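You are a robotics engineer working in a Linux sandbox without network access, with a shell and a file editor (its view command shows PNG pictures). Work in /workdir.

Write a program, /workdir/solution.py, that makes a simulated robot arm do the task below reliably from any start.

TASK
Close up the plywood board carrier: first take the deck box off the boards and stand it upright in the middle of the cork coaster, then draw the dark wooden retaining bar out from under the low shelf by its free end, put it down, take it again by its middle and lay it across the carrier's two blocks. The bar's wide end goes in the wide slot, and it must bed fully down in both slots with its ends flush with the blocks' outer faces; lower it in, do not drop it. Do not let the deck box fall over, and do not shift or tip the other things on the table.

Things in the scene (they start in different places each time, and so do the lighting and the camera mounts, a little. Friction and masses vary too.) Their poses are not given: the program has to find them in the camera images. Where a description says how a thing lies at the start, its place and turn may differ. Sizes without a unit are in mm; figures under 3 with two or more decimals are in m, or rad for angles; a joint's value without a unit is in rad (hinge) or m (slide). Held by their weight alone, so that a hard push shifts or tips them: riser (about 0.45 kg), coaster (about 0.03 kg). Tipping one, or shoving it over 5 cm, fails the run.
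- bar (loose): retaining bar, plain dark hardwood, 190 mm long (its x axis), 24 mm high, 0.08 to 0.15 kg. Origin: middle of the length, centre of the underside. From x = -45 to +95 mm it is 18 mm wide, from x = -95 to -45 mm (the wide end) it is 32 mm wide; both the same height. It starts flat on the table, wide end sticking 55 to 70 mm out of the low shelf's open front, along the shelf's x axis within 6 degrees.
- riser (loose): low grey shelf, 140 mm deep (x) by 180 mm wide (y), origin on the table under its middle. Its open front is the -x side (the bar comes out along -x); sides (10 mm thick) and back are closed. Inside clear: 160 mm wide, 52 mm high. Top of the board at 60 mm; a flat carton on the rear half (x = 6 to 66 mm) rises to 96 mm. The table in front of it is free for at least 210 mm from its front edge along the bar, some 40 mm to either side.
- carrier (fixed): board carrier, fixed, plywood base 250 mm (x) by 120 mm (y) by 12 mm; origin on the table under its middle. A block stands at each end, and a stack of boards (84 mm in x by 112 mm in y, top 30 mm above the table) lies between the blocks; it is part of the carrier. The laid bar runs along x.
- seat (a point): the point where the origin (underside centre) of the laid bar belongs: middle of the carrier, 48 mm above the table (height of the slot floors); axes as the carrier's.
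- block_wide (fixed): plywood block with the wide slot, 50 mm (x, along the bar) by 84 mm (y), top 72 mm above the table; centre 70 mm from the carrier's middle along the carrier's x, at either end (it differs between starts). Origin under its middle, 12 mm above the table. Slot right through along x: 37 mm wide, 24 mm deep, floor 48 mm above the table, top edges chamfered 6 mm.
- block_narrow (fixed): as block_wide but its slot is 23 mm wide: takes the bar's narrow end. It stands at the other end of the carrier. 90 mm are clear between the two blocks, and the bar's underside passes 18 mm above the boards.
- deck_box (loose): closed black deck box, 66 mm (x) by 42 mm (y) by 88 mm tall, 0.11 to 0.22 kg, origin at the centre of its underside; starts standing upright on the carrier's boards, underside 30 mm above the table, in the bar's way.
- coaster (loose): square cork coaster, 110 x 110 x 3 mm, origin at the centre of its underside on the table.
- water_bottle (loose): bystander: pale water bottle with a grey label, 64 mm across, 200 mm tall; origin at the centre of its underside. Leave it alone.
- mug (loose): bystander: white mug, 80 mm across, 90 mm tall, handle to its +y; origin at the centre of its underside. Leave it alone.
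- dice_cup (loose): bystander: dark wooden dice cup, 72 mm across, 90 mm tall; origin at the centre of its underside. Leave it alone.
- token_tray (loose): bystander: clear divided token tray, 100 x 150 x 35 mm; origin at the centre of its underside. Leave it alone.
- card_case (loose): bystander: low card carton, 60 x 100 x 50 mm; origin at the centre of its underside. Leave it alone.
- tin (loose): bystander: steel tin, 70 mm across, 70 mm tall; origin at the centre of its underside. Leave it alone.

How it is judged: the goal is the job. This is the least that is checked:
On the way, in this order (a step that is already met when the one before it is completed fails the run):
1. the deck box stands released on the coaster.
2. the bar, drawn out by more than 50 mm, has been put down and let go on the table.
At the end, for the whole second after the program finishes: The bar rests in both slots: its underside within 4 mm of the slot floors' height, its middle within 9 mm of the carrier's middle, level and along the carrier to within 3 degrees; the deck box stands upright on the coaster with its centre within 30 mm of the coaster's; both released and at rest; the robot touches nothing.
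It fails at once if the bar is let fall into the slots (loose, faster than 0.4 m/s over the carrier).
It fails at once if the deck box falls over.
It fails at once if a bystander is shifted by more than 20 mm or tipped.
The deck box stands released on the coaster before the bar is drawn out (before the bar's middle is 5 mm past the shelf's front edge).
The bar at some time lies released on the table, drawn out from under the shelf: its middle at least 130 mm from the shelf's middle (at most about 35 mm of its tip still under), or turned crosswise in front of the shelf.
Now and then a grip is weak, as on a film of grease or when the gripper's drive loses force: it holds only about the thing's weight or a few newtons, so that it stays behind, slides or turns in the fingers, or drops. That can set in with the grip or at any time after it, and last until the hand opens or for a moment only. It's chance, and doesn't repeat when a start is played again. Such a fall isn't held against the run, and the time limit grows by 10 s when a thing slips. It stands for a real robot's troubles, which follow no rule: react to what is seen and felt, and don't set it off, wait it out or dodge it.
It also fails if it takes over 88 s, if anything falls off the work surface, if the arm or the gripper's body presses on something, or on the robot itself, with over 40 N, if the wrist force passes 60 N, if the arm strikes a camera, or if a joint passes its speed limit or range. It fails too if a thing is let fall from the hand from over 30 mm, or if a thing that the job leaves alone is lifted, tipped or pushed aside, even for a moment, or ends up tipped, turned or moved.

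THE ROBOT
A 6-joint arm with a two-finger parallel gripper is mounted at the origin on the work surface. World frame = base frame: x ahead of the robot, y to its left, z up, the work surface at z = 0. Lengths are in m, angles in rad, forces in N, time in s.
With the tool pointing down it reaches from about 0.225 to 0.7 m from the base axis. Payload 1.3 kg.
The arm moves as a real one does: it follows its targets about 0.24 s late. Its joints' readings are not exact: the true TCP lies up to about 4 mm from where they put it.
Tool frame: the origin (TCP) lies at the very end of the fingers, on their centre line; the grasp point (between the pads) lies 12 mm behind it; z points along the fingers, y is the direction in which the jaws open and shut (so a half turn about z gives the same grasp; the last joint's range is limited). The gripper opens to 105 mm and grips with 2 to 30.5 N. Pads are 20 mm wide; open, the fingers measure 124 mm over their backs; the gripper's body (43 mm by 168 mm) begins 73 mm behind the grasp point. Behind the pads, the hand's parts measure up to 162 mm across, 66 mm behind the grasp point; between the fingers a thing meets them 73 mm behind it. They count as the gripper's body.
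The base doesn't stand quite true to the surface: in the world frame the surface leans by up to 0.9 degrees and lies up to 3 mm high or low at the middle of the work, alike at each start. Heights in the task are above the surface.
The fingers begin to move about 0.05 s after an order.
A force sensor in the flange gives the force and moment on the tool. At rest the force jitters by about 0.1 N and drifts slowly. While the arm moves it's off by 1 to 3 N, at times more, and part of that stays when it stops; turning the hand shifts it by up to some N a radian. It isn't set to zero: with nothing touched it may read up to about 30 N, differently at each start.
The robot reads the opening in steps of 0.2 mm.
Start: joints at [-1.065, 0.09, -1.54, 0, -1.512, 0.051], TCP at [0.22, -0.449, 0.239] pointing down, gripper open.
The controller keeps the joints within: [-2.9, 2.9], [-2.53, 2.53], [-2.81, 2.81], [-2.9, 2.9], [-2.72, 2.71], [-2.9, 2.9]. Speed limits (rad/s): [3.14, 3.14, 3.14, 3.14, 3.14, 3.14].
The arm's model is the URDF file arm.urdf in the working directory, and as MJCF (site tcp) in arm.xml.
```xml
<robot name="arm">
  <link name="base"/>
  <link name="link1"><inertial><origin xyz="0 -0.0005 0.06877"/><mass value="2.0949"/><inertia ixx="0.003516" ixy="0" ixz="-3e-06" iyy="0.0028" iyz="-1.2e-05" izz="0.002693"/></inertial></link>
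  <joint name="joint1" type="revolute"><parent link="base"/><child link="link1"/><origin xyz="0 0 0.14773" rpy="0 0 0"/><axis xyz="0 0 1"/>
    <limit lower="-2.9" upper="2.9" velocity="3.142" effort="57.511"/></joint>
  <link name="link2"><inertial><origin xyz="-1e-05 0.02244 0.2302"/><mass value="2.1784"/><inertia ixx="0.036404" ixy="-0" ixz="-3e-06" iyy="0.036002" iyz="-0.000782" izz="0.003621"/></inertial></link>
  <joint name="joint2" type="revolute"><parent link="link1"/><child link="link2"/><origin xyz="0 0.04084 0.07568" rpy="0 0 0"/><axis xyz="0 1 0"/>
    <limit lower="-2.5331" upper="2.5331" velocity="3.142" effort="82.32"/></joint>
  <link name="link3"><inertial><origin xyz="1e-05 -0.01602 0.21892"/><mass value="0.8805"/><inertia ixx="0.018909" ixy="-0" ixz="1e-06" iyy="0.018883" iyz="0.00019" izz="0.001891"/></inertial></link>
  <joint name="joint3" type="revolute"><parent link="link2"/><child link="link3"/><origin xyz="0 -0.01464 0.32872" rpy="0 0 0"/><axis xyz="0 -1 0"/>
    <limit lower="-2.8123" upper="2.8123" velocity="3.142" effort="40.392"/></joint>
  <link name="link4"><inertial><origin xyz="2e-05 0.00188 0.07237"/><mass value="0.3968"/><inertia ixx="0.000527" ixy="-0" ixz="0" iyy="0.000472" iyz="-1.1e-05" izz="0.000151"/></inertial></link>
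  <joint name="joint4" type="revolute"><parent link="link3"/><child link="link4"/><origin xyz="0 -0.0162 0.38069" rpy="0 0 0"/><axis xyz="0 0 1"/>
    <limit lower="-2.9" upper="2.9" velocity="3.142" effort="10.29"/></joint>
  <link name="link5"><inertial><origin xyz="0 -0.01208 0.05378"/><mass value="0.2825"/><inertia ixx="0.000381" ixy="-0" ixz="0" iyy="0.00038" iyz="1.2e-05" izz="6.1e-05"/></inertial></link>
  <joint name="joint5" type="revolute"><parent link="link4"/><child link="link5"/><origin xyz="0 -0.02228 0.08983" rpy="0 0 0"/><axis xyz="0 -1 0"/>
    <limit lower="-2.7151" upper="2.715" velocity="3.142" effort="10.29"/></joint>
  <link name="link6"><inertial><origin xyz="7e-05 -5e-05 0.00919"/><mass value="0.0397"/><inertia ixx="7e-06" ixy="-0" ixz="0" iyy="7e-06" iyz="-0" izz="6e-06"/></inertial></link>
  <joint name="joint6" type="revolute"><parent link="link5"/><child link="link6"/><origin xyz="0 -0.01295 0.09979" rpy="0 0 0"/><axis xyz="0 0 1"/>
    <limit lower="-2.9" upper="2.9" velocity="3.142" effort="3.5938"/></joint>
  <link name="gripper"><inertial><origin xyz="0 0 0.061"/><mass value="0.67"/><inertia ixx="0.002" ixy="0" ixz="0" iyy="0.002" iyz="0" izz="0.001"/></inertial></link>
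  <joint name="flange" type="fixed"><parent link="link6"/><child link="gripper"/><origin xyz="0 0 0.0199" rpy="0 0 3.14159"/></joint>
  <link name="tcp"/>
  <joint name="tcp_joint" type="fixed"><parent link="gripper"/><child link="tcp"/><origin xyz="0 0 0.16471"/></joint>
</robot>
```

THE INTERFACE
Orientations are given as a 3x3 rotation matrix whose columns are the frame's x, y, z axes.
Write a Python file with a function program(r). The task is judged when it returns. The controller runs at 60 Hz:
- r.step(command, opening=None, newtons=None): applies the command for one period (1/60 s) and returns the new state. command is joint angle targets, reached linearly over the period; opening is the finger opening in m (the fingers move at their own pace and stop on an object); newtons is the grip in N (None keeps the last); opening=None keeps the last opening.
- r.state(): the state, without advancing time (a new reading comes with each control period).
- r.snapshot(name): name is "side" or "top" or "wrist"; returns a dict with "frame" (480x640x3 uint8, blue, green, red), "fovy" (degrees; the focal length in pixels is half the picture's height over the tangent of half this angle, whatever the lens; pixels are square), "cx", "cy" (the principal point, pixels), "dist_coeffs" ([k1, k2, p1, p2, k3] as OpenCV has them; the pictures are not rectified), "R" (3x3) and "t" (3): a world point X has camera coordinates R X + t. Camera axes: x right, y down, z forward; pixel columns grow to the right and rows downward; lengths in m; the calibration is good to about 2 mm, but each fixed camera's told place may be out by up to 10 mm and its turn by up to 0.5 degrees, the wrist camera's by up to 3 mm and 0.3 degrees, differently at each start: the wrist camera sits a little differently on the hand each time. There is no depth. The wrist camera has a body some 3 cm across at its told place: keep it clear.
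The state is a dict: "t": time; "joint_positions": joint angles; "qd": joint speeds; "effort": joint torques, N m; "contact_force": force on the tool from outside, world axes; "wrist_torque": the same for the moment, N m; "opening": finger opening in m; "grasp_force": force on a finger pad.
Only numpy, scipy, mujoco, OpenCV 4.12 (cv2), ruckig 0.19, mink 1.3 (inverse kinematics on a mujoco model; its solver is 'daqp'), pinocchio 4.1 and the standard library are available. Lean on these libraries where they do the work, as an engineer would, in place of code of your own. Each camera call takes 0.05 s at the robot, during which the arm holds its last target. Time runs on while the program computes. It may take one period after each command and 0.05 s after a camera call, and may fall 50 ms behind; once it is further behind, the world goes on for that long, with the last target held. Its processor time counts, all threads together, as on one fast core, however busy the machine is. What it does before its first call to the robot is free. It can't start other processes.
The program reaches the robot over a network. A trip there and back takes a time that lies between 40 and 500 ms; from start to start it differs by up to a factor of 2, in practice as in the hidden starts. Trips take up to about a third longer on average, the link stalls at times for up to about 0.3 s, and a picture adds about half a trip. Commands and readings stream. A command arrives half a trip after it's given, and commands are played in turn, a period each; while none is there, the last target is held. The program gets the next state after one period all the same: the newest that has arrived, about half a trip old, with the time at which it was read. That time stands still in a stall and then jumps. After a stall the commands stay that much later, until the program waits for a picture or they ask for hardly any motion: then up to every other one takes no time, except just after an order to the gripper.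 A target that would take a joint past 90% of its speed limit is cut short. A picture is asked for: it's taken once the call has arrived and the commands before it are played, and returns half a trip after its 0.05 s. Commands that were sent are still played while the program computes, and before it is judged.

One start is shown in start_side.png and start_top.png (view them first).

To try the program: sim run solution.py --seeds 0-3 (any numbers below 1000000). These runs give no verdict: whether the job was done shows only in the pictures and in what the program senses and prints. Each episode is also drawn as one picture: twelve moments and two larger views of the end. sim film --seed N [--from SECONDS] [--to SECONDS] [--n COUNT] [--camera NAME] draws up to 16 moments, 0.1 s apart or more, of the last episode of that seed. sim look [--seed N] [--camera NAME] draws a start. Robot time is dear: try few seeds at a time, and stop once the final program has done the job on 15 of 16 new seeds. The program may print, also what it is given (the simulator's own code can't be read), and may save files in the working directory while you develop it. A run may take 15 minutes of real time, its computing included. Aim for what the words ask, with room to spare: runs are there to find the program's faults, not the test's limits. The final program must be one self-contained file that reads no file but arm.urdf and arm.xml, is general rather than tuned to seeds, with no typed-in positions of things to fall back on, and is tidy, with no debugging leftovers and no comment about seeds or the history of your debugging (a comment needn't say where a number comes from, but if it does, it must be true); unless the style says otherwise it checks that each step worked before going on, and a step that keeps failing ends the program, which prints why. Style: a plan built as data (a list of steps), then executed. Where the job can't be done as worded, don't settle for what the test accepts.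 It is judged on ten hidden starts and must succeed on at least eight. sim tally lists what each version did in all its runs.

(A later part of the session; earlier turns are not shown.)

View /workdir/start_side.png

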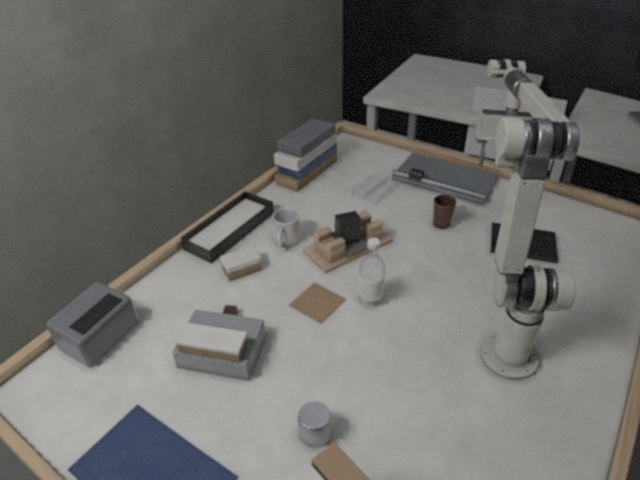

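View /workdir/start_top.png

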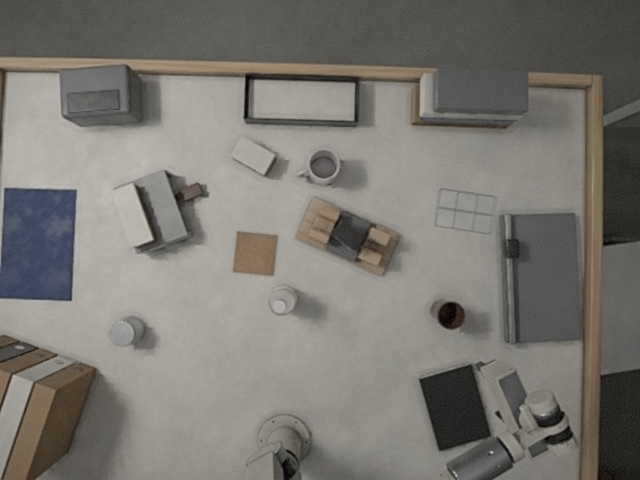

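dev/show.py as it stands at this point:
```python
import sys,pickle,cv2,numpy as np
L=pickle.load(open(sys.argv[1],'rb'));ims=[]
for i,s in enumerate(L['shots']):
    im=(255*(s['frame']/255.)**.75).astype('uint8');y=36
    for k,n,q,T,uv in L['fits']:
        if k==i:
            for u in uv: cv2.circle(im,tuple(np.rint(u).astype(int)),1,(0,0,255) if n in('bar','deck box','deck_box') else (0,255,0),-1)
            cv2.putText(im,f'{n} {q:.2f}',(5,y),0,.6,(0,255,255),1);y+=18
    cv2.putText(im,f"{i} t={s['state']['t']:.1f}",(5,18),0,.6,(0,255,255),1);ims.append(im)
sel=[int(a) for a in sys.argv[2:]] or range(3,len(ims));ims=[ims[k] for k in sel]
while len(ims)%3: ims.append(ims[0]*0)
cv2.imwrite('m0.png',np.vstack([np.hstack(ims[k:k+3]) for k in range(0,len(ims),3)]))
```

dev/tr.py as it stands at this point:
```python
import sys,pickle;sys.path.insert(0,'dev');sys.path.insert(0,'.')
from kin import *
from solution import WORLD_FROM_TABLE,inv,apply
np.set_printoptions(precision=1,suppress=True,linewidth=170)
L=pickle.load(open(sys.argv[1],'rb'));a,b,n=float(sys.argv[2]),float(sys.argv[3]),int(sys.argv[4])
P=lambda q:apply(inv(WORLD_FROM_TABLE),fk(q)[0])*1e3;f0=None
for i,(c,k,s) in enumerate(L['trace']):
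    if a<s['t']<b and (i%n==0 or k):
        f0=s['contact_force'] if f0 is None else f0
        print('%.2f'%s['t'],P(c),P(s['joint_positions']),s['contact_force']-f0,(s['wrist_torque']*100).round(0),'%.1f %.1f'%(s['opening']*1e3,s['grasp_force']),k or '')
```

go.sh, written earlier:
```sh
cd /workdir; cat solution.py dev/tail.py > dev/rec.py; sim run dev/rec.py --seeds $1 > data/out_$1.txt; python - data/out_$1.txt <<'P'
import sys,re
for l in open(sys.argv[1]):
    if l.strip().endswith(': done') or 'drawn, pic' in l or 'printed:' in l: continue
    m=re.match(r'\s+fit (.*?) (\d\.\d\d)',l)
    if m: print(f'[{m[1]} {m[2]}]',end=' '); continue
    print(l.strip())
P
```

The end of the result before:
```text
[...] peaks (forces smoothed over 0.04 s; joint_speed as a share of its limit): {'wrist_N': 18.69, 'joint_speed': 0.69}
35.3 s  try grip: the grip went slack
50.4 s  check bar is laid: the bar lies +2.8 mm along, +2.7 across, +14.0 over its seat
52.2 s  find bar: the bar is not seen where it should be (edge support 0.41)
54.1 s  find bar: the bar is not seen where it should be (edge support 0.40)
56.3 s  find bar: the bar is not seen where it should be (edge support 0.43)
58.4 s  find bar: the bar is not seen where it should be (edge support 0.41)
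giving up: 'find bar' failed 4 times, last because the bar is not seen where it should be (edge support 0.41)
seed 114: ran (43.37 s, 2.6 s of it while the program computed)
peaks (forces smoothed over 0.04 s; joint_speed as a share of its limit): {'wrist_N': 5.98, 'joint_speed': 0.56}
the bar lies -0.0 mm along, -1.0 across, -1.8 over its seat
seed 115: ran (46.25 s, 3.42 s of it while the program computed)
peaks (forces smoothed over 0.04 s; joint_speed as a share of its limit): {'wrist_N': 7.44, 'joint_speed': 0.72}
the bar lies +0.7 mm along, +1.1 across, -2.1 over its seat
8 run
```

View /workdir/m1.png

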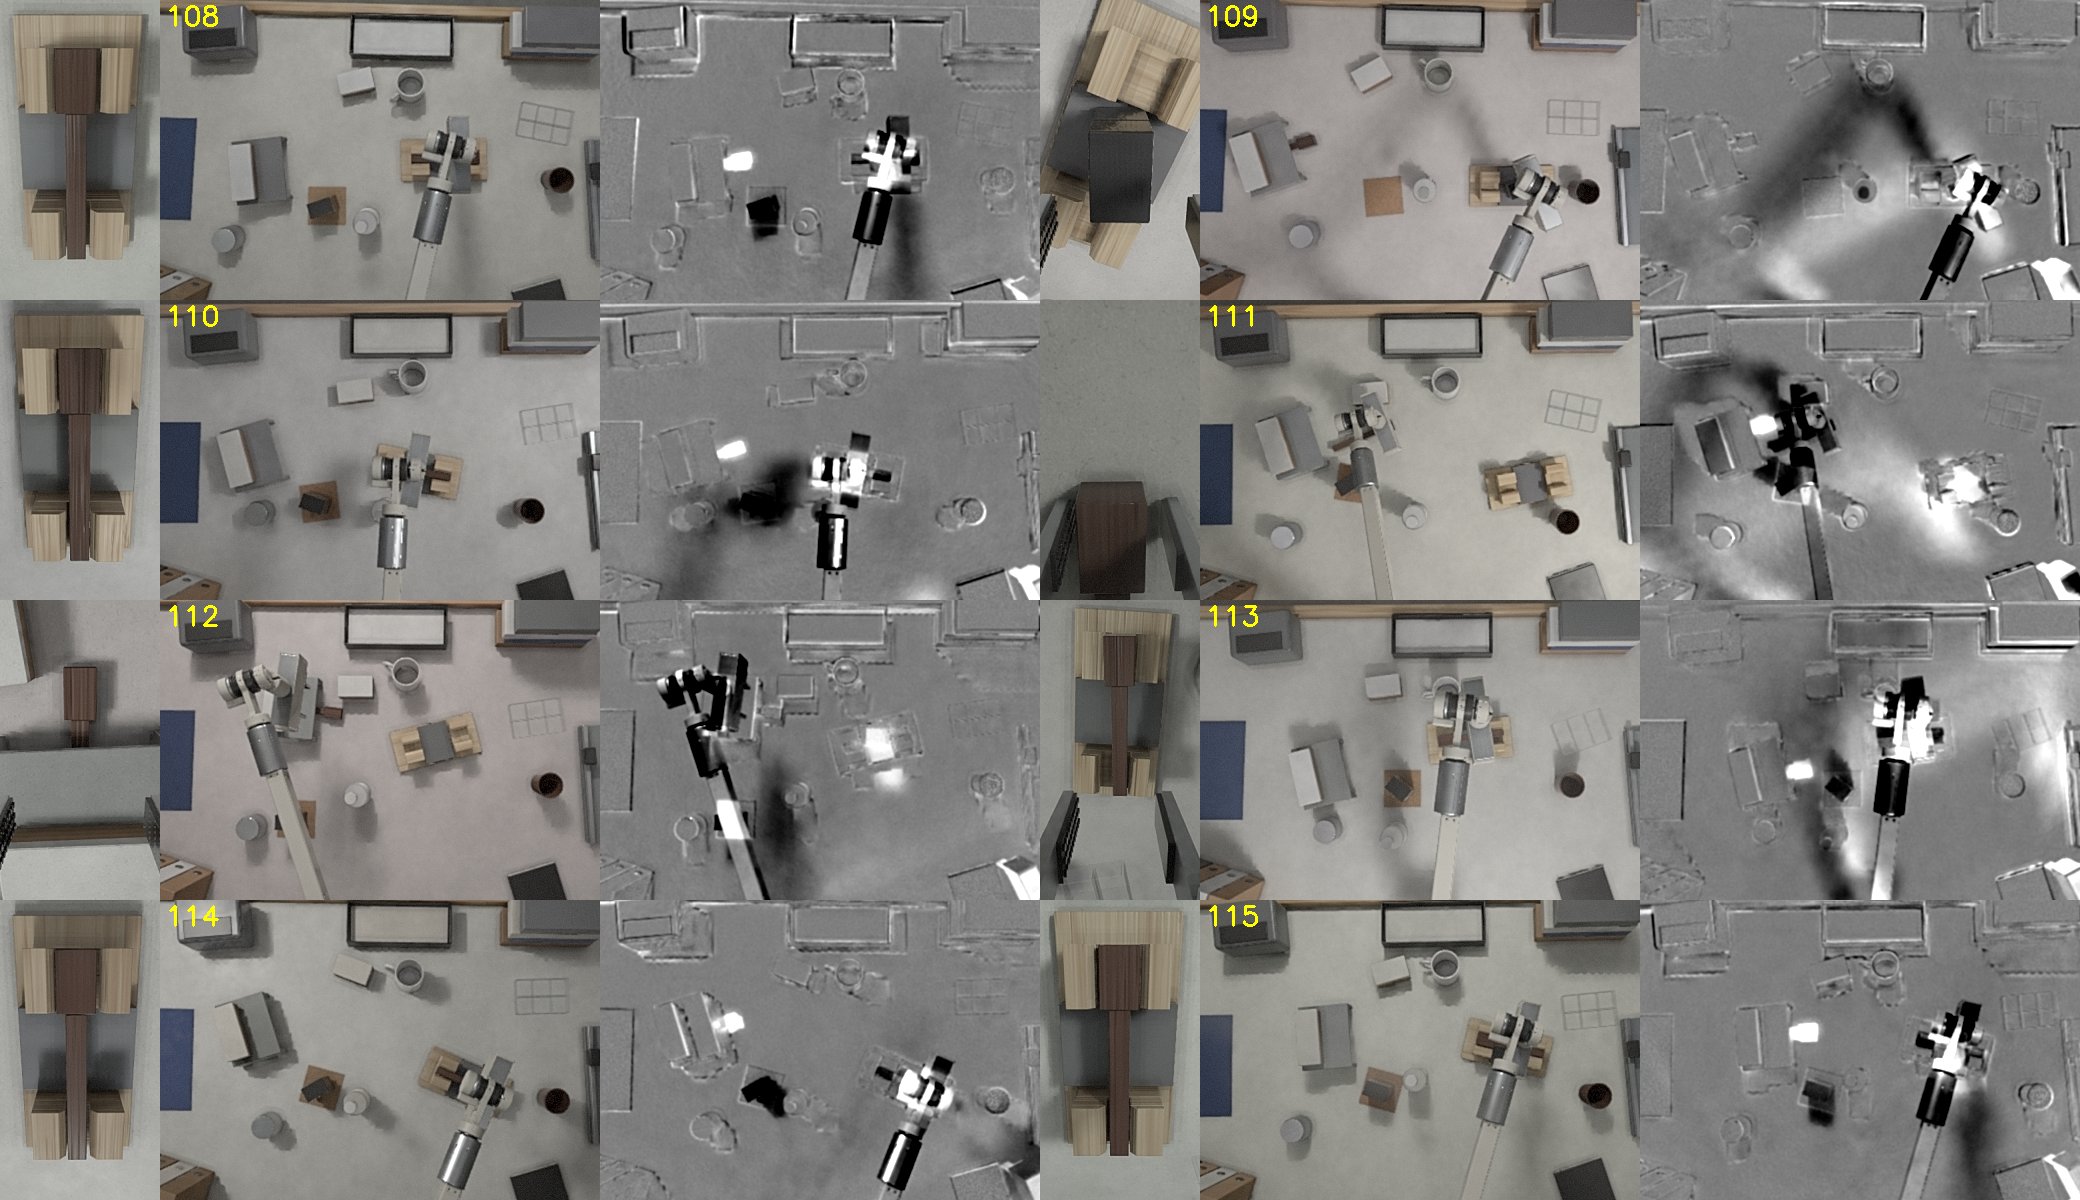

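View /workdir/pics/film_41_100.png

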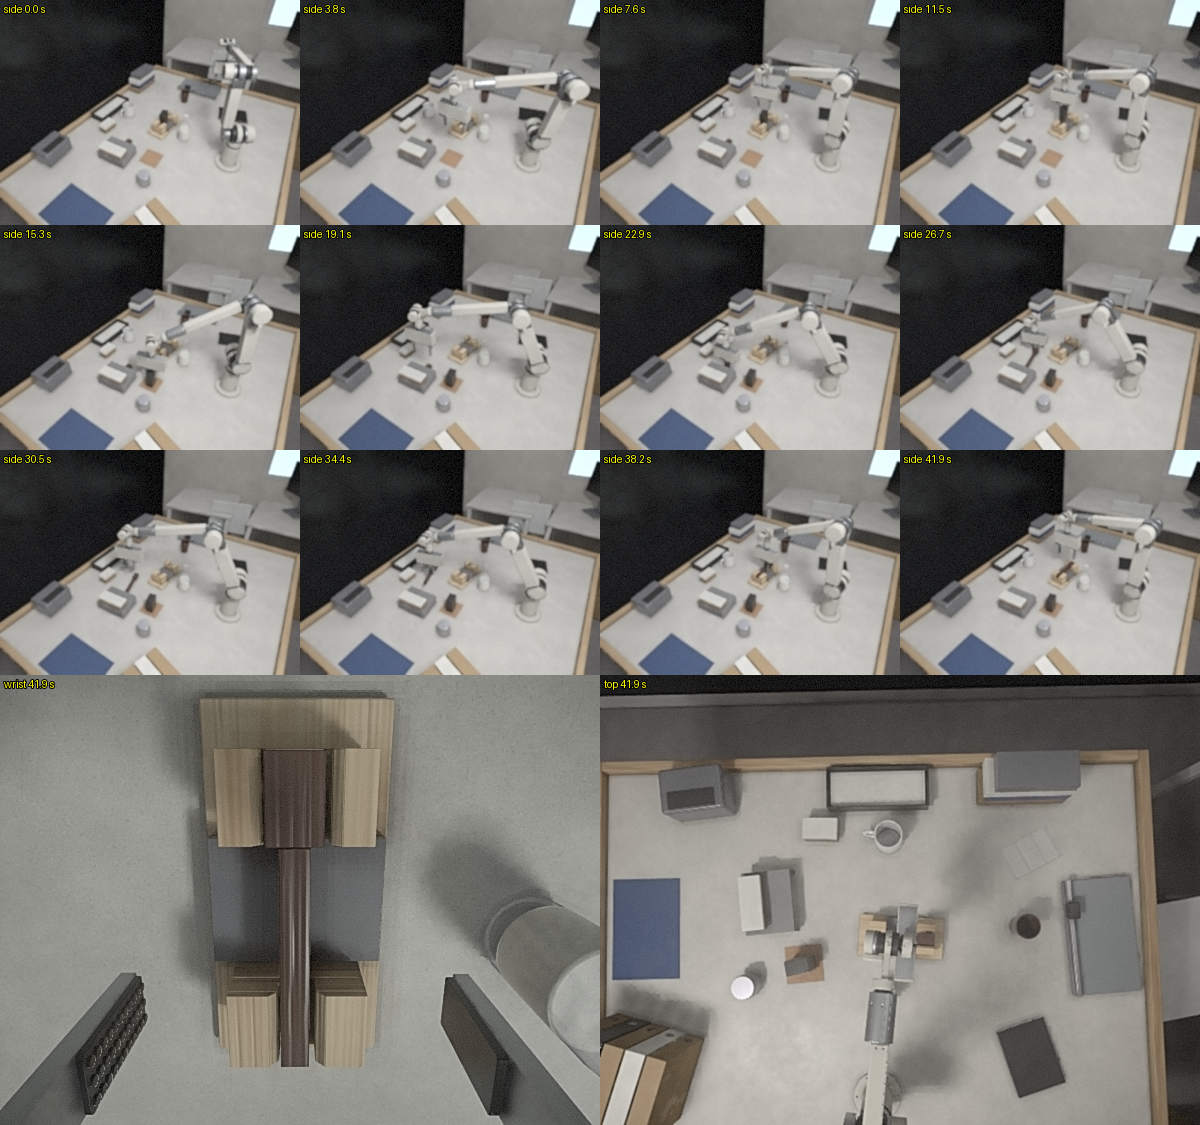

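```bash
cd /workdir; sim film --seed 113 --from 42 --to 50 --n 12 --camera wrist; cp pics/part_113_0.png m2.png; sim film --seed 111 --from 34 --to 41 --n 8 --camera wrist; cp pics/part_111_0.png m3.png;  bash dev/go.sh 109,111,112,113
```

View /workdir/m2.png

View /workdir/m3.png

```text
picture: /workdir/pics/part_1_113.png
picture: /workdir/pics/part_2_111.png
seed 109: ran (42.6 s, 3.76 s of it while the program computed)
peaks (forces smoothed over 0.04 s; joint_speed as a share of its limit): {'wrist_N': 13.63, 'joint_speed': 0.57}
[gripper 0.60] carrier 0.89 0.44,-0.28; coaster 0.94 0.40,0.10; shelf 0.62 0.51,0.42; bar 0.96 0.55,0.33; dice_cup 0.74 0.43,-0.47; mug 0.92 0.75,-0.05; bottle 0.77 0.43,-0.02; tin 0.49 0.29,0.32; card_case 0.77 0.75,0.14; tray 0.91 0.64,-0.45
[coaster 0.94] [deck box 0.80] [carrier 0.70] [deck box 0.80] [deck_box 0.88] in hand moved 24.2 [-20.7   0.1 -43.8] yaw -180.0 tilt 12.6
12.1 s  try grip: the deck_box has moved 24 mm in the fingers
press True z 79.6 goal 44.4 [-1.5  0.8  5.9]
[upright deck box 0.93] [deck box 0.96] [deck_box 0.80] in hand moved 24.4 [-19.6   0.2 -41.5] yaw 179.9 tilt 12.0
21.2 s  try grip: the deck_box has moved 24 mm in the fingers
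press True z 77.1 goal 42.1 [-0.5 -0.2  3.6]
[upright deck box 0.89] [deck box 0.93] [deck_box 0.85] in hand moved 24.0 [-18.8  -0.  -57.9] yaw -180.0 tilt 10.9
30.7 s  try grip: the grip went slack
press True z 92.2 goal 42.4 [-1.7  0.3  5.8]
[upright deck box 0.93] [deck box 0.95] [deck_box 0.87] in hand moved 24.2 [-19.6   0.  -41.8] yaw 179.9 tilt 12.0
39.0 s  try grip: the deck_box has moved 24 mm in the fingers
giving up: 'try grip' failed 4 times, last because the deck_box has moved 24 mm in the fingers
press True z 78.0 goal 42.5 [-0.8  0.5  5. ]
WEAK [[29.6, 30.4, 7.3]]
log data/r_26378_24211.pkl
seed 111: ran (45.13 s, 2.96 s of it while the program computed)
peaks (forces smoothed over 0.04 s; joint_speed as a share of its limit): {'wrist_N': 8.0, 'joint_speed': 0.54}
[gripper 0.62] carrier 0.91 0.46,-0.31; coaster 0.94 0.47,0.20; shelf 0.61 0.59,0.37; bar 0.97 0.64,0.29; dice_cup 0.72 0.35,-0.40; mug 0.87 0.75,-0.07; bottle 0.72 0.37,0.03; tin 0.59 0.32,0.39; card_case 0.74 0.73,0.15; tray 0.91 0.67,-0.44
[coaster 0.93] [deck box 0.84] [carrier 0.64] [deck box 0.90] [deck_box 0.67] in hand moved 3.3 [ -1.1   0.7 -52.2] yaw -179.9 tilt 0.6
press True z 52.1 goal 45.5 [-0.6 -0.6  3.4]
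[deck box 0.97] [shelf 0.60] [bar 0.70] draw cost 0.64 clear 24.8 cpu 0.47 [ -17.   -78.3    0.    -0.5  -14.  -172.2    0.    -2.4]
press True z 6.5 goal 1.0 [-0.5 -0.4  5.7]
[bar 0.83] [bar 0.86] in hand moved 3.1 [-9.3  0.3 -7.9] yaw -179.9 tilt 1.3
[bar 0.62] in hand moved 0.6 [-9.3  0.2 -7.5] yaw -179.9 tilt 1.4
[carrier 0.63] press True z 55.4 goal 48.5 [-0.9  0.7  3.8]
[carrier 0.67] [seated bar 0.74] the bar lies -0.3 mm along, -1.3 across, -1.1 over its seat
WEAK []
log data/r_26371_24212.pkl
seed 112: ran (40.43 s, 14.51 s of it while the program computed)
peaks (forces smoothed over 0.04 s; joint_speed as a share of its limit): {'wrist_N': 8.36, 'joint_speed': 0.63}
[gripper 0.53] carrier 0.92 0.56,-0.13; coaster 0.96 0.33,0.28; shelf 0.56 0.66,0.29; bar 0.84 0.65,0.18; dice_cup 0.75 0.45,-0.44; mug 0.96 0.75,-0.04; bottle 0.67 0.41,0.09; tin 0.57 0.31,0.40; card_case 0.90 0.72,0.11; tray 0.80 0.64,-0.42
[coaster 0.92] [deck box 0.82] [carrier 0.65] [deck box 0.89] [deck_box 0.73] in hand moved 4.8 [ -1.5   0.6 -53.8] yaw -0.0 tilt 0.7
press True z 52.7 goal 45.1 [-0.6 -0.5  3.4]
[deck box 0.97] [shelf 0.72] [bar 0.87] draw cost 2.20 clear 3.5 cpu 0.40 [ -84.9  -86.5    0.   -33.2  -88.1 -102.7    0.   -36.7]
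draw cost 2.19 clear 3.5 cpu 1.78 [ -83.7  -96.2    0.   -17.7  -87.4 -106.6    0.   -35.4]
draw cost 2.29 clear 3.5 cpu 0.86 [ -81.9 -103.3    0.   -23.8  -89.9 -108.5    0.   -33.2]
21.3 s  take bar end: there is no clear way to draw the bar out
[shelf 0.73] [bar 0.78] draw cost 2.19 clear 3.5 cpu 0.43 [ -87.9 -100.4    0.   -28.7  -91.4 -109.1    0.   -32.3]
draw cost 2.20 clear 3.5 cpu 1.62 [ -91.5  -98.3    0.   -33.2  -97.  -106.5    0.   -33.9]
draw cost 2.29 clear 3.5 cpu 1.01 [ -78.9  -97.     0.   -24.7  -88.7 -108.5    0.   -34.6]
25.9 s  take bar end: there is no clear way to draw the bar out
[shelf 0.69] [bar 0.77] draw cost 2.23 clear 3.5 cpu 0.29 [ -78.2  -73.5    0.   -21.4  -91.6 -105.3    0.   -35. ]
draw cost 2.22 clear 3.5 cpu 1.67 [ -81.7  -91.3    0.   -24.4  -87.6 -106.2    0.   -34.8]
draw cost 2.33 clear 3.5 cpu 1.01 [ -75.7  -94.9    0.    -7.3  -86.6 -102.3    0.   -37.7]
30.7 s  take bar end: there is no clear way to draw the bar out
[shelf 0.73] [bar 0.76] draw cost 2.20 clear 3.6 cpu 0.32 [ -67.7  -83.     0.   -28.8  -89.6 -109.     0.   -32.3]
draw cost 2.19 clear 3.6 cpu 1.65 [ -93.9  -89.4    0.   -25.1  -96.4 -107.     0.   -34.4]
draw cost 2.29 clear 3.6 cpu 0.89 [ -79.8  -96.6    0.   -18.8  -90.2 -107.5    0.   -33.8]
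35.6 s  take bar end: there is no clear way to draw the bar out
giving up: 'take bar end' failed 4 times, last because there is no clear way to draw the bar out
WEAK []
log data/r_26378_24209.pkl
seed 113: ran (43.68 s, 3.17 s of it while the program computed)
peaks (forces smoothed over 0.04 s; joint_speed as a share of its limit): {'wrist_N': 6.63, 'joint_speed': 0.53}
[gripper 0.60] carrier 0.89 0.60,-0.10; coaster 0.93 0.45,0.11; shelf 0.58 0.50,0.33; bar 0.94 0.50,0.23; dice_cup 0.78 0.46,-0.38; mug 0.79 0.73,-0.03; bottle 0.57 0.32,0.12; tin 0.54 0.33,0.32; card_case 0.77 0.75,0.16; tray 0.44 0.63,-0.41
[coaster 0.94] [deck box 0.78] [carrier 0.66] [deck box 0.77] [deck_box 0.82] in hand moved 2.0 [ -0.8   0.1 -51.7] yaw -0.0 tilt 0.2
press True z 52.3 goal 45.0 [-1.  -0.7  3.6]
[deck box 0.97] [shelf 0.70] [bar 0.86] draw cost 0.23 clear 24.1 cpu 0.53 [  77.9  -15.     0.     7.7  125.6 -125.8    0.    10.3]
press True z 5.6 goal 1.0 [-1.1 -0.4  4.1]
[bar 0.85] [bar 0.90] in hand moved 2.9 [-9.1  0.  -7.5] yaw -180.0 tilt 1.3
[bar 0.83] in hand moved 3.6 [-8.3  0.1 -8.4] yaw 179.9 tilt 2.9
[carrier 0.66] press True z 53.9 goal 49.1 [-1.4  0.7  3.6]
[carrier 0.67] [seated bar 0.81] the bar lies +0.1 mm along, -1.0 across, -3.2 over its seat
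WEAK []
log data/r_26370_24213.pkl
4 run
cp: cannot stat 'pics/part_113_0.png': No such file or directory
cp: cannot stat 'pics/part_111_0.png': No such file or directory
```

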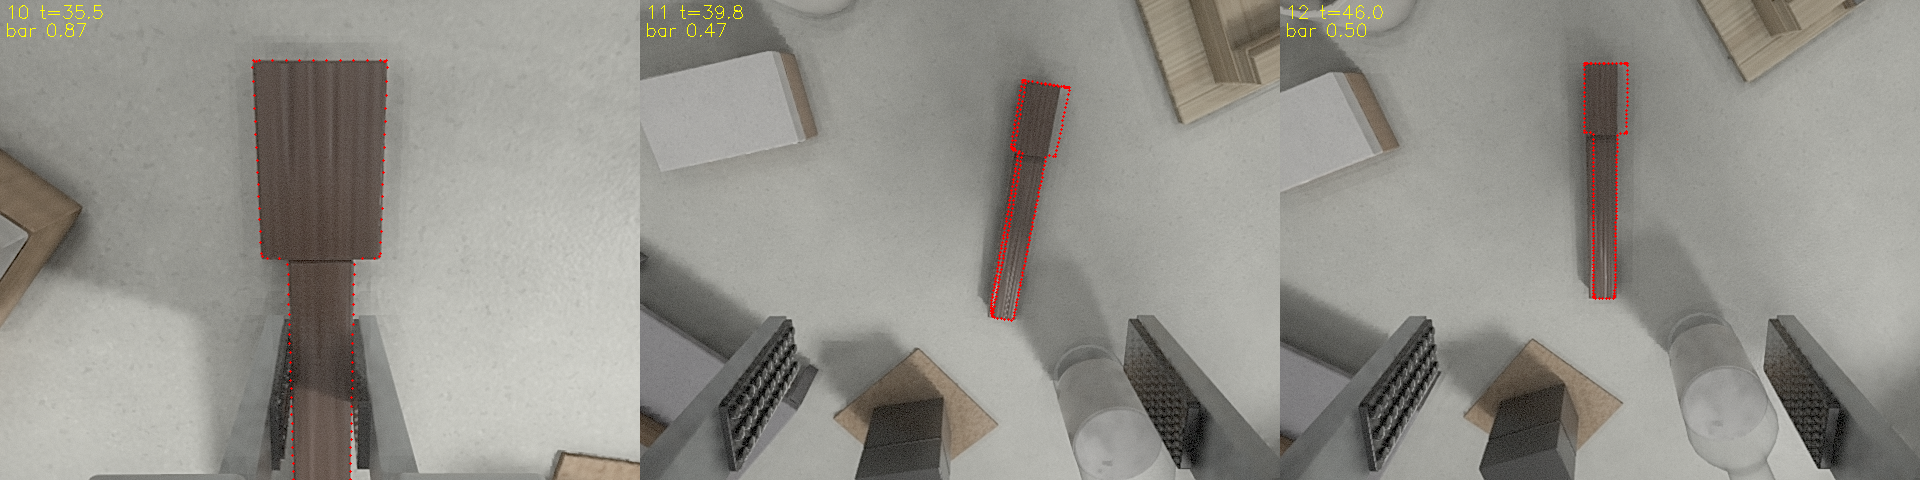

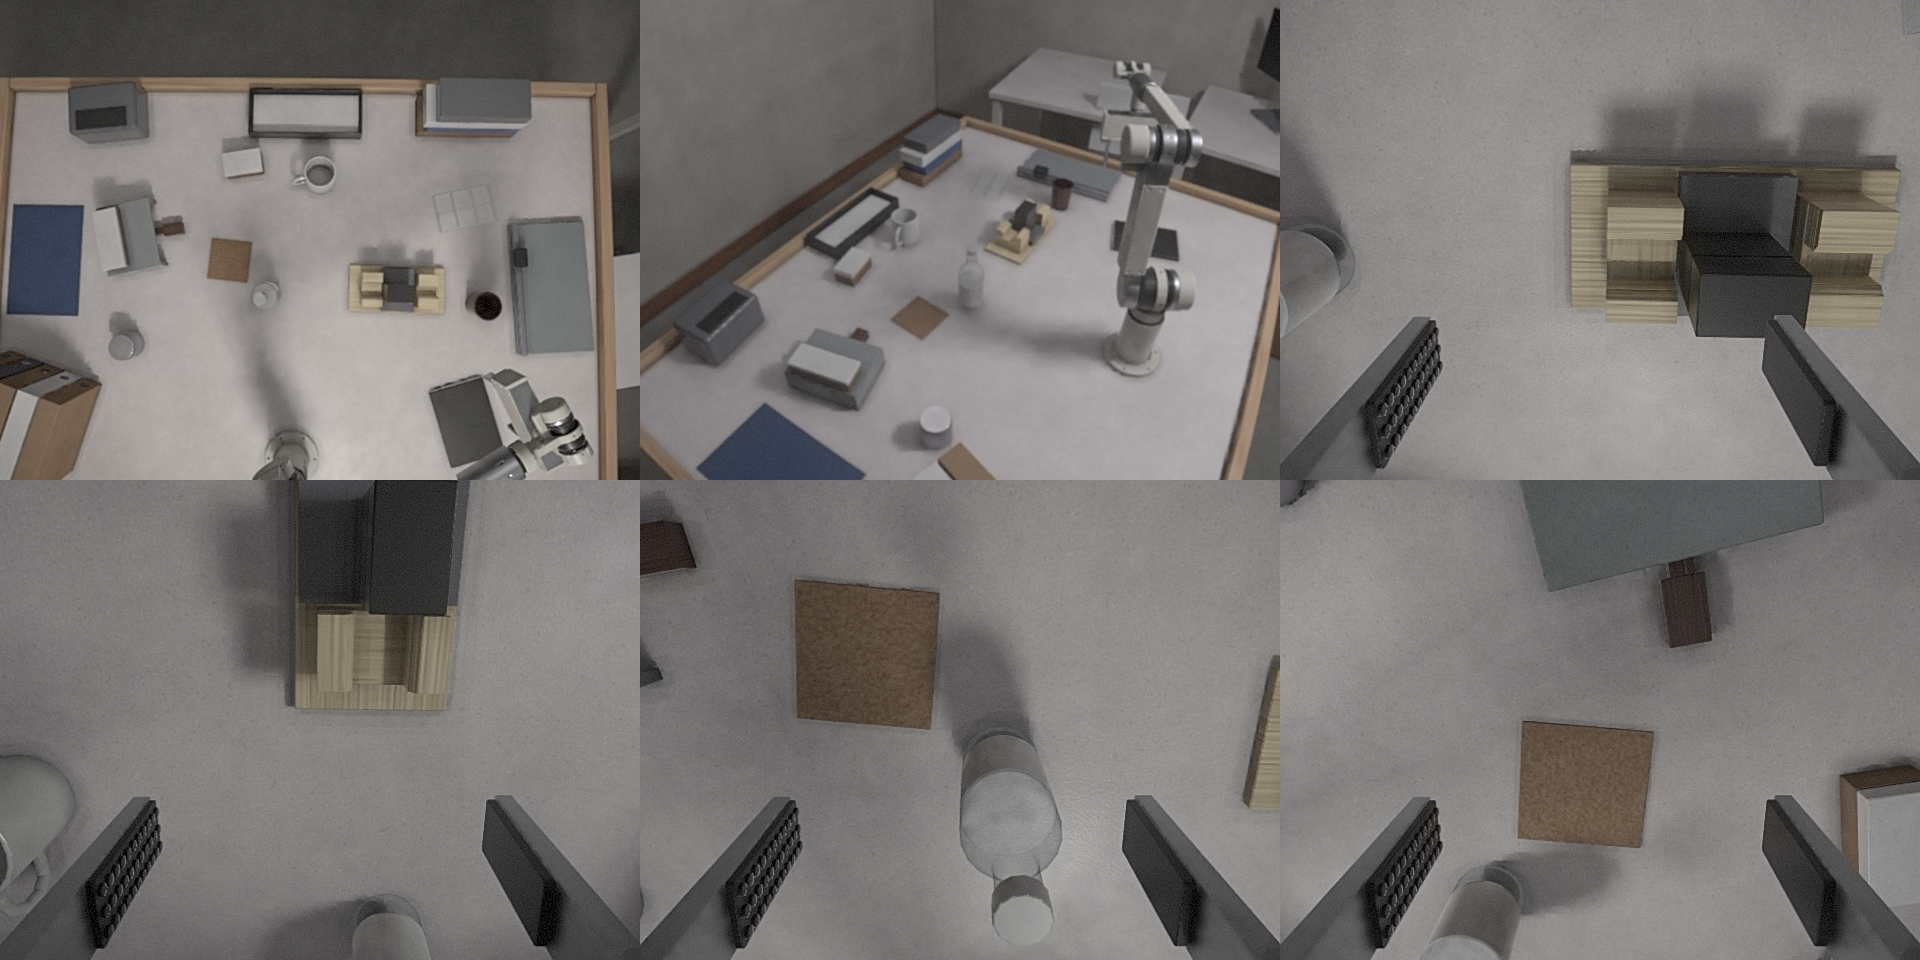

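```bash
cd /workdir; python dev/show.py data/r_26378_24211.pkl 6 9 12 ; cp m0.png m2.png; python dev/show.py data/r_26378_24209.pkl 1 2 8; grep -A22 "seed 113" data/v2.txt | tail -14; grep -A20 "seed 111" data/v2.txt; python -c "
import pickle
L=pickle.load(open('data/r_26378_24209.pkl','rb'))
import numpy as np
for k,T in L['things'][0].items(): print(k,(T[:3,3]*1e3).round(),np.degrees(np.arctan2(T[1,0],T[0,0])).round())"; python dev/tr.py data/r_26371_24212.pkl 28.3 30.6 4
```

View /workdir/pics/part_1_113.png

View /workdir/pics/part_2_111.png

View /workdir/m2.png

View /workdir/m0.png

```text
     34.1 s  take bar middle: done
     35.3 s  try grip: the grip went slack
     38.6 s  find bar: done
     42.1 s  take bar middle: done
     43.3 s  try grip: done
     48.4 s  lay bar: done
     50.4 s  check bar is laid: the bar lies +2.8 mm along, +2.7 across, +14.0 over its seat
     52.2 s  find bar: the bar is not seen where it should be (edge support 0.41)
     54.1 s  find bar: the bar is not seen where it should be (edge support 0.40)
--
seed 113 drawn, picture: /workdir/pics/film_49_113.png
seed 114 drawn, picture: /workdir/pics/film_49_114.png
seed 115 drawn, picture: /workdir/pics/film_49_115.png
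8 run
seed 111: ran (52.98 s, 3.59 s of it while the program computed)
  peaks (forces smoothed over 0.04 s; joint_speed as a share of its limit): {'wrist_N': 23.96, 'joint_speed': 0.56}
  printed:
      0.4 s  survey: done
      4.5 s  measure coaster: done
      7.3 s  measure carrier: done
     11.7 s  take deck box: done
     12.7 s  try grip: the grip went slack
     15.6 s  find deck box: done
     20.1 s  take deck box: done
     21.2 s  try grip: done
     27.2 s  stand deck box: done
     28.7 s  check deck box: done
     30.5 s  measure shelf and bar: done
     33.9 s  take bar end: done
     41.5 s  draw bar: the fingers do not reach their opening
     43.6 s  measure shelf and bar: the fingers do not reach their opening
     45.6 s  measure shelf and bar: the fingers do not reach their opening
     47.6 s  measure shelf and bar: the fingers do not reach their opening
     49.6 s  measure shelf and bar: the fingers do not reach their opening
    giving up: 'measure shelf and bar' failed 4 times, last because the fingers do not reach their opening
--
seed 111 drawn, picture: /workdir/pics/film_49_111.png
seed 112 drawn, picture: /workdir/pics/film_49_112.png
seed 113 drawn, picture: /workdir/pics/film_49_113.png
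seed 114 drawn, picture: /workdir/pics/film_49_114.png
seed 115 drawn, picture: /workdir/pics/film_49_115.png
8 run
carrier [ 565. -141.    0.] 105.0
coaster [333. 270.   0.] -1.0
shelf [660. 278.  -2.] 86.0
bar [657. 233.  -2.] 83.0
dice_cup [ 447. -451.    0.] 0.0
mug [756. -49.   0.] 0.0
bottle [411.  83.   0.] 0.0
tin [312. 389.   0.] 0.0
card_case [723.  98.   0.] 0.0
tray [ 639. -430.    0.] 10.0
deck_box [334. 272.   1.] -90.0
28.32 [632.6 134.5   9. ] [631.7 170.5   9. ] [0. 0. 0.] [13. 14.  4.] 32.0 23.9 
28.38 [632.9 126.2   9. ] [632.  162.1   9. ] [-0.   0.5 -0.4] [13. 14.  4.] 32.0 23.9 
28.45 [633.1 120.2   9. ] [632.3 153.6   9.1] [-0.2  0.7  0.2] [12. 14.  3.] 32.0 23.9 
28.52 [633.1 118.2   9. ] [632.6 145.1   9.1] [-0.1  0.6  0.9] [12. 14.  4.] 32.0 23.9 
28.58 [633.1 118.    9. ] [632.8 137.    9.1] [-0.3  0.6  0.2] [10. 14.  4.] 32.0 23.9 
28.65 [633.1 118.    9. ] [633.  130.3   9.1] [-0.4 -0.1 -0.3] [ 9. 14.  4.] 32.0 23.9 
28.72 [633.1 118.    9. ] [633.1 125.5   9.1] [-0.5 -0.1  0.1] [ 9. 15.  4.] 32.0 23.9 
28.78 [633.1 118.    9. ] [633.2 122.5   9.1] [-0.3 -0.1  0. ] [11. 14.  4.] 32.0 23.9 
28.85 [633.1 118.    9. ] [633.2 120.8   9.1] [-0.   0.1  0.4] [11. 15.  4.] 32.0 23.9 
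28.92 [633.1 118.    9. ] [633.2 119.8   9. ] [-0.   0.7  0.2] [12. 15.  5.] 32.0 23.9 
28.98 [633.1 118.    9. ] [633.2 119.2   9. ] [-0.2  0.4 -0.1] [12. 15.  5.] 32.0 23.9 
29.02 [633.1 118.    9. ] [633.2 119.1   9. ] [-0.5  0.6 -0.1] [12. 15.  4.] 32.0 23.9 
29.12 [633.1 118.    9. ] [633.1 118.7   9. ] [-0.2  0.4 -0.1] [13. 15.  5.] 32.0 23.9 
29.13 [633.1 118.    9. ] [633.1 118.6   9. ] [-0.1  0.5  0.5] [12. 15.  4.] 32.0 23.9 {'newtons': 8.0}
29.18 [633.1 118.    8.8] [633.1 118.5   9. ] [-0.3  0.8  0.1] [12. 15.  4.] 32.0 23.9 
29.25 [633.1 118.    8.1] [633.2 118.4   9. ] [-0.1  0.5  0.3] [13. 15.  4.] 32.0 8.0 
29.32 [633.1 118.    7.5] [633.2 118.3   9. ] [-0.1  0.4  0.3] [12. 14.  4.] 32.0 8.0 
29.38 [633.1 118.    6.8] [633.2 118.2   8.9] [-0.4  0.4  0.6] [13. 15.  4.] 32.0 8.0 
29.45 [633.1 118.    6.1] [633.3 118.2   8.9] [-0.2  0.3  0.3] [14. 16.  4.] 32.0 8.0 
29.52 [633.1 118.    5.5] [633.4 118.2   8.8] [-0.4  0.6  0.7] [16. 17.  5.] 32.0 8.0 
29.58 [633.1 118.    4.8] [633.5 118.2   8.7] [-0.3  0.3  0.7] [16. 17.  5.] 32.0 8.0 
29.65 [633.1 118.    4.1] [633.7 118.2   8.6] [-0.2  0.8  0.9] [18. 19.  5.] 32.0 8.0 
29.72 [633.1 118.    3.5] [633.9 118.2   8.5] [-0.3  0.7  0.8] [20. 20.  5.] 32.0 8.0 
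29.78 [633.1 118.    2.8] [634.1 118.3   8.4] [-0.4  0.7  1. ] [22. 20.  6.] 32.0 8.0 
29.85 [633.1 118.    2.1] [634.2 118.3   8.3] [-0.4  0.5  1.1] [24. 23.  6.] 32.0 8.0 
29.92 [633.1 118.    1.5] [634.4 118.3   7.8] [-0.5  0.5  1.3] [25. 23.  7.] 32.0 8.0 
29.98 [633.1 118.    1. ] [634.3 118.2   6.6] [ 0.1 -0.2  0.9] [26. 19.  5.] 32.0 8.0 
30.05 [634.4 118.3   6.5] [634.5 118.3   6.5] [-1.  -0.   7.4] [25. 35.  9.] 32.0 8.0 
30.07 [634.4 118.3   6.5] [634.6 118.3   6.5] [-1.3 -0.   7.9] [25. 34.  9.] 32.0 8.0 {'opening': 0.054}
30.12 [634.4 118.3   6.5] [634.8 118.4   6.5] [-1.5  0.2  9.8] [24. 42.  9.] 32.0 8.0 
30.18 [634.4 118.3   6.5] [634.5 118.3   5.7] [-0.2 -0.   1.4] [20. 19.  5.] 33.5 0.0 
30.25 [634.4 118.3   6.5] [634.  118.2   4.3] [-0.5  0.2  1.9] [20. 16.  5.] 44.4 0.0 
30.32 [634.4 118.3   6.5] [633.1 118.    3.6] [-0.2  0.1  1.3] [19. 17.  4.] 51.6 0.0 
30.38 [634.4 118.3   6.7] [632.5 117.8   3.4] [-0.7  0.2  1.8] [20. 17.  4.] 53.3 0.0 
30.45 [634.4 118.3   8.9] [632.4 117.8   3.7] [-0.5 -0.3  1.1] [20. 18.  4.] 53.8 0.0 
30.52 [634.4 118.3  15. ] [632.8 117.9   4.3] [-0.2  0.1  1. ] [20. 17.  5.] 54.1 0.0 
30.58 [634.4 118.3  23.3] [633.2 118.    5. ] [-0.2  0.2  1.3] [18. 17.  4.] 54.1 0.0
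```

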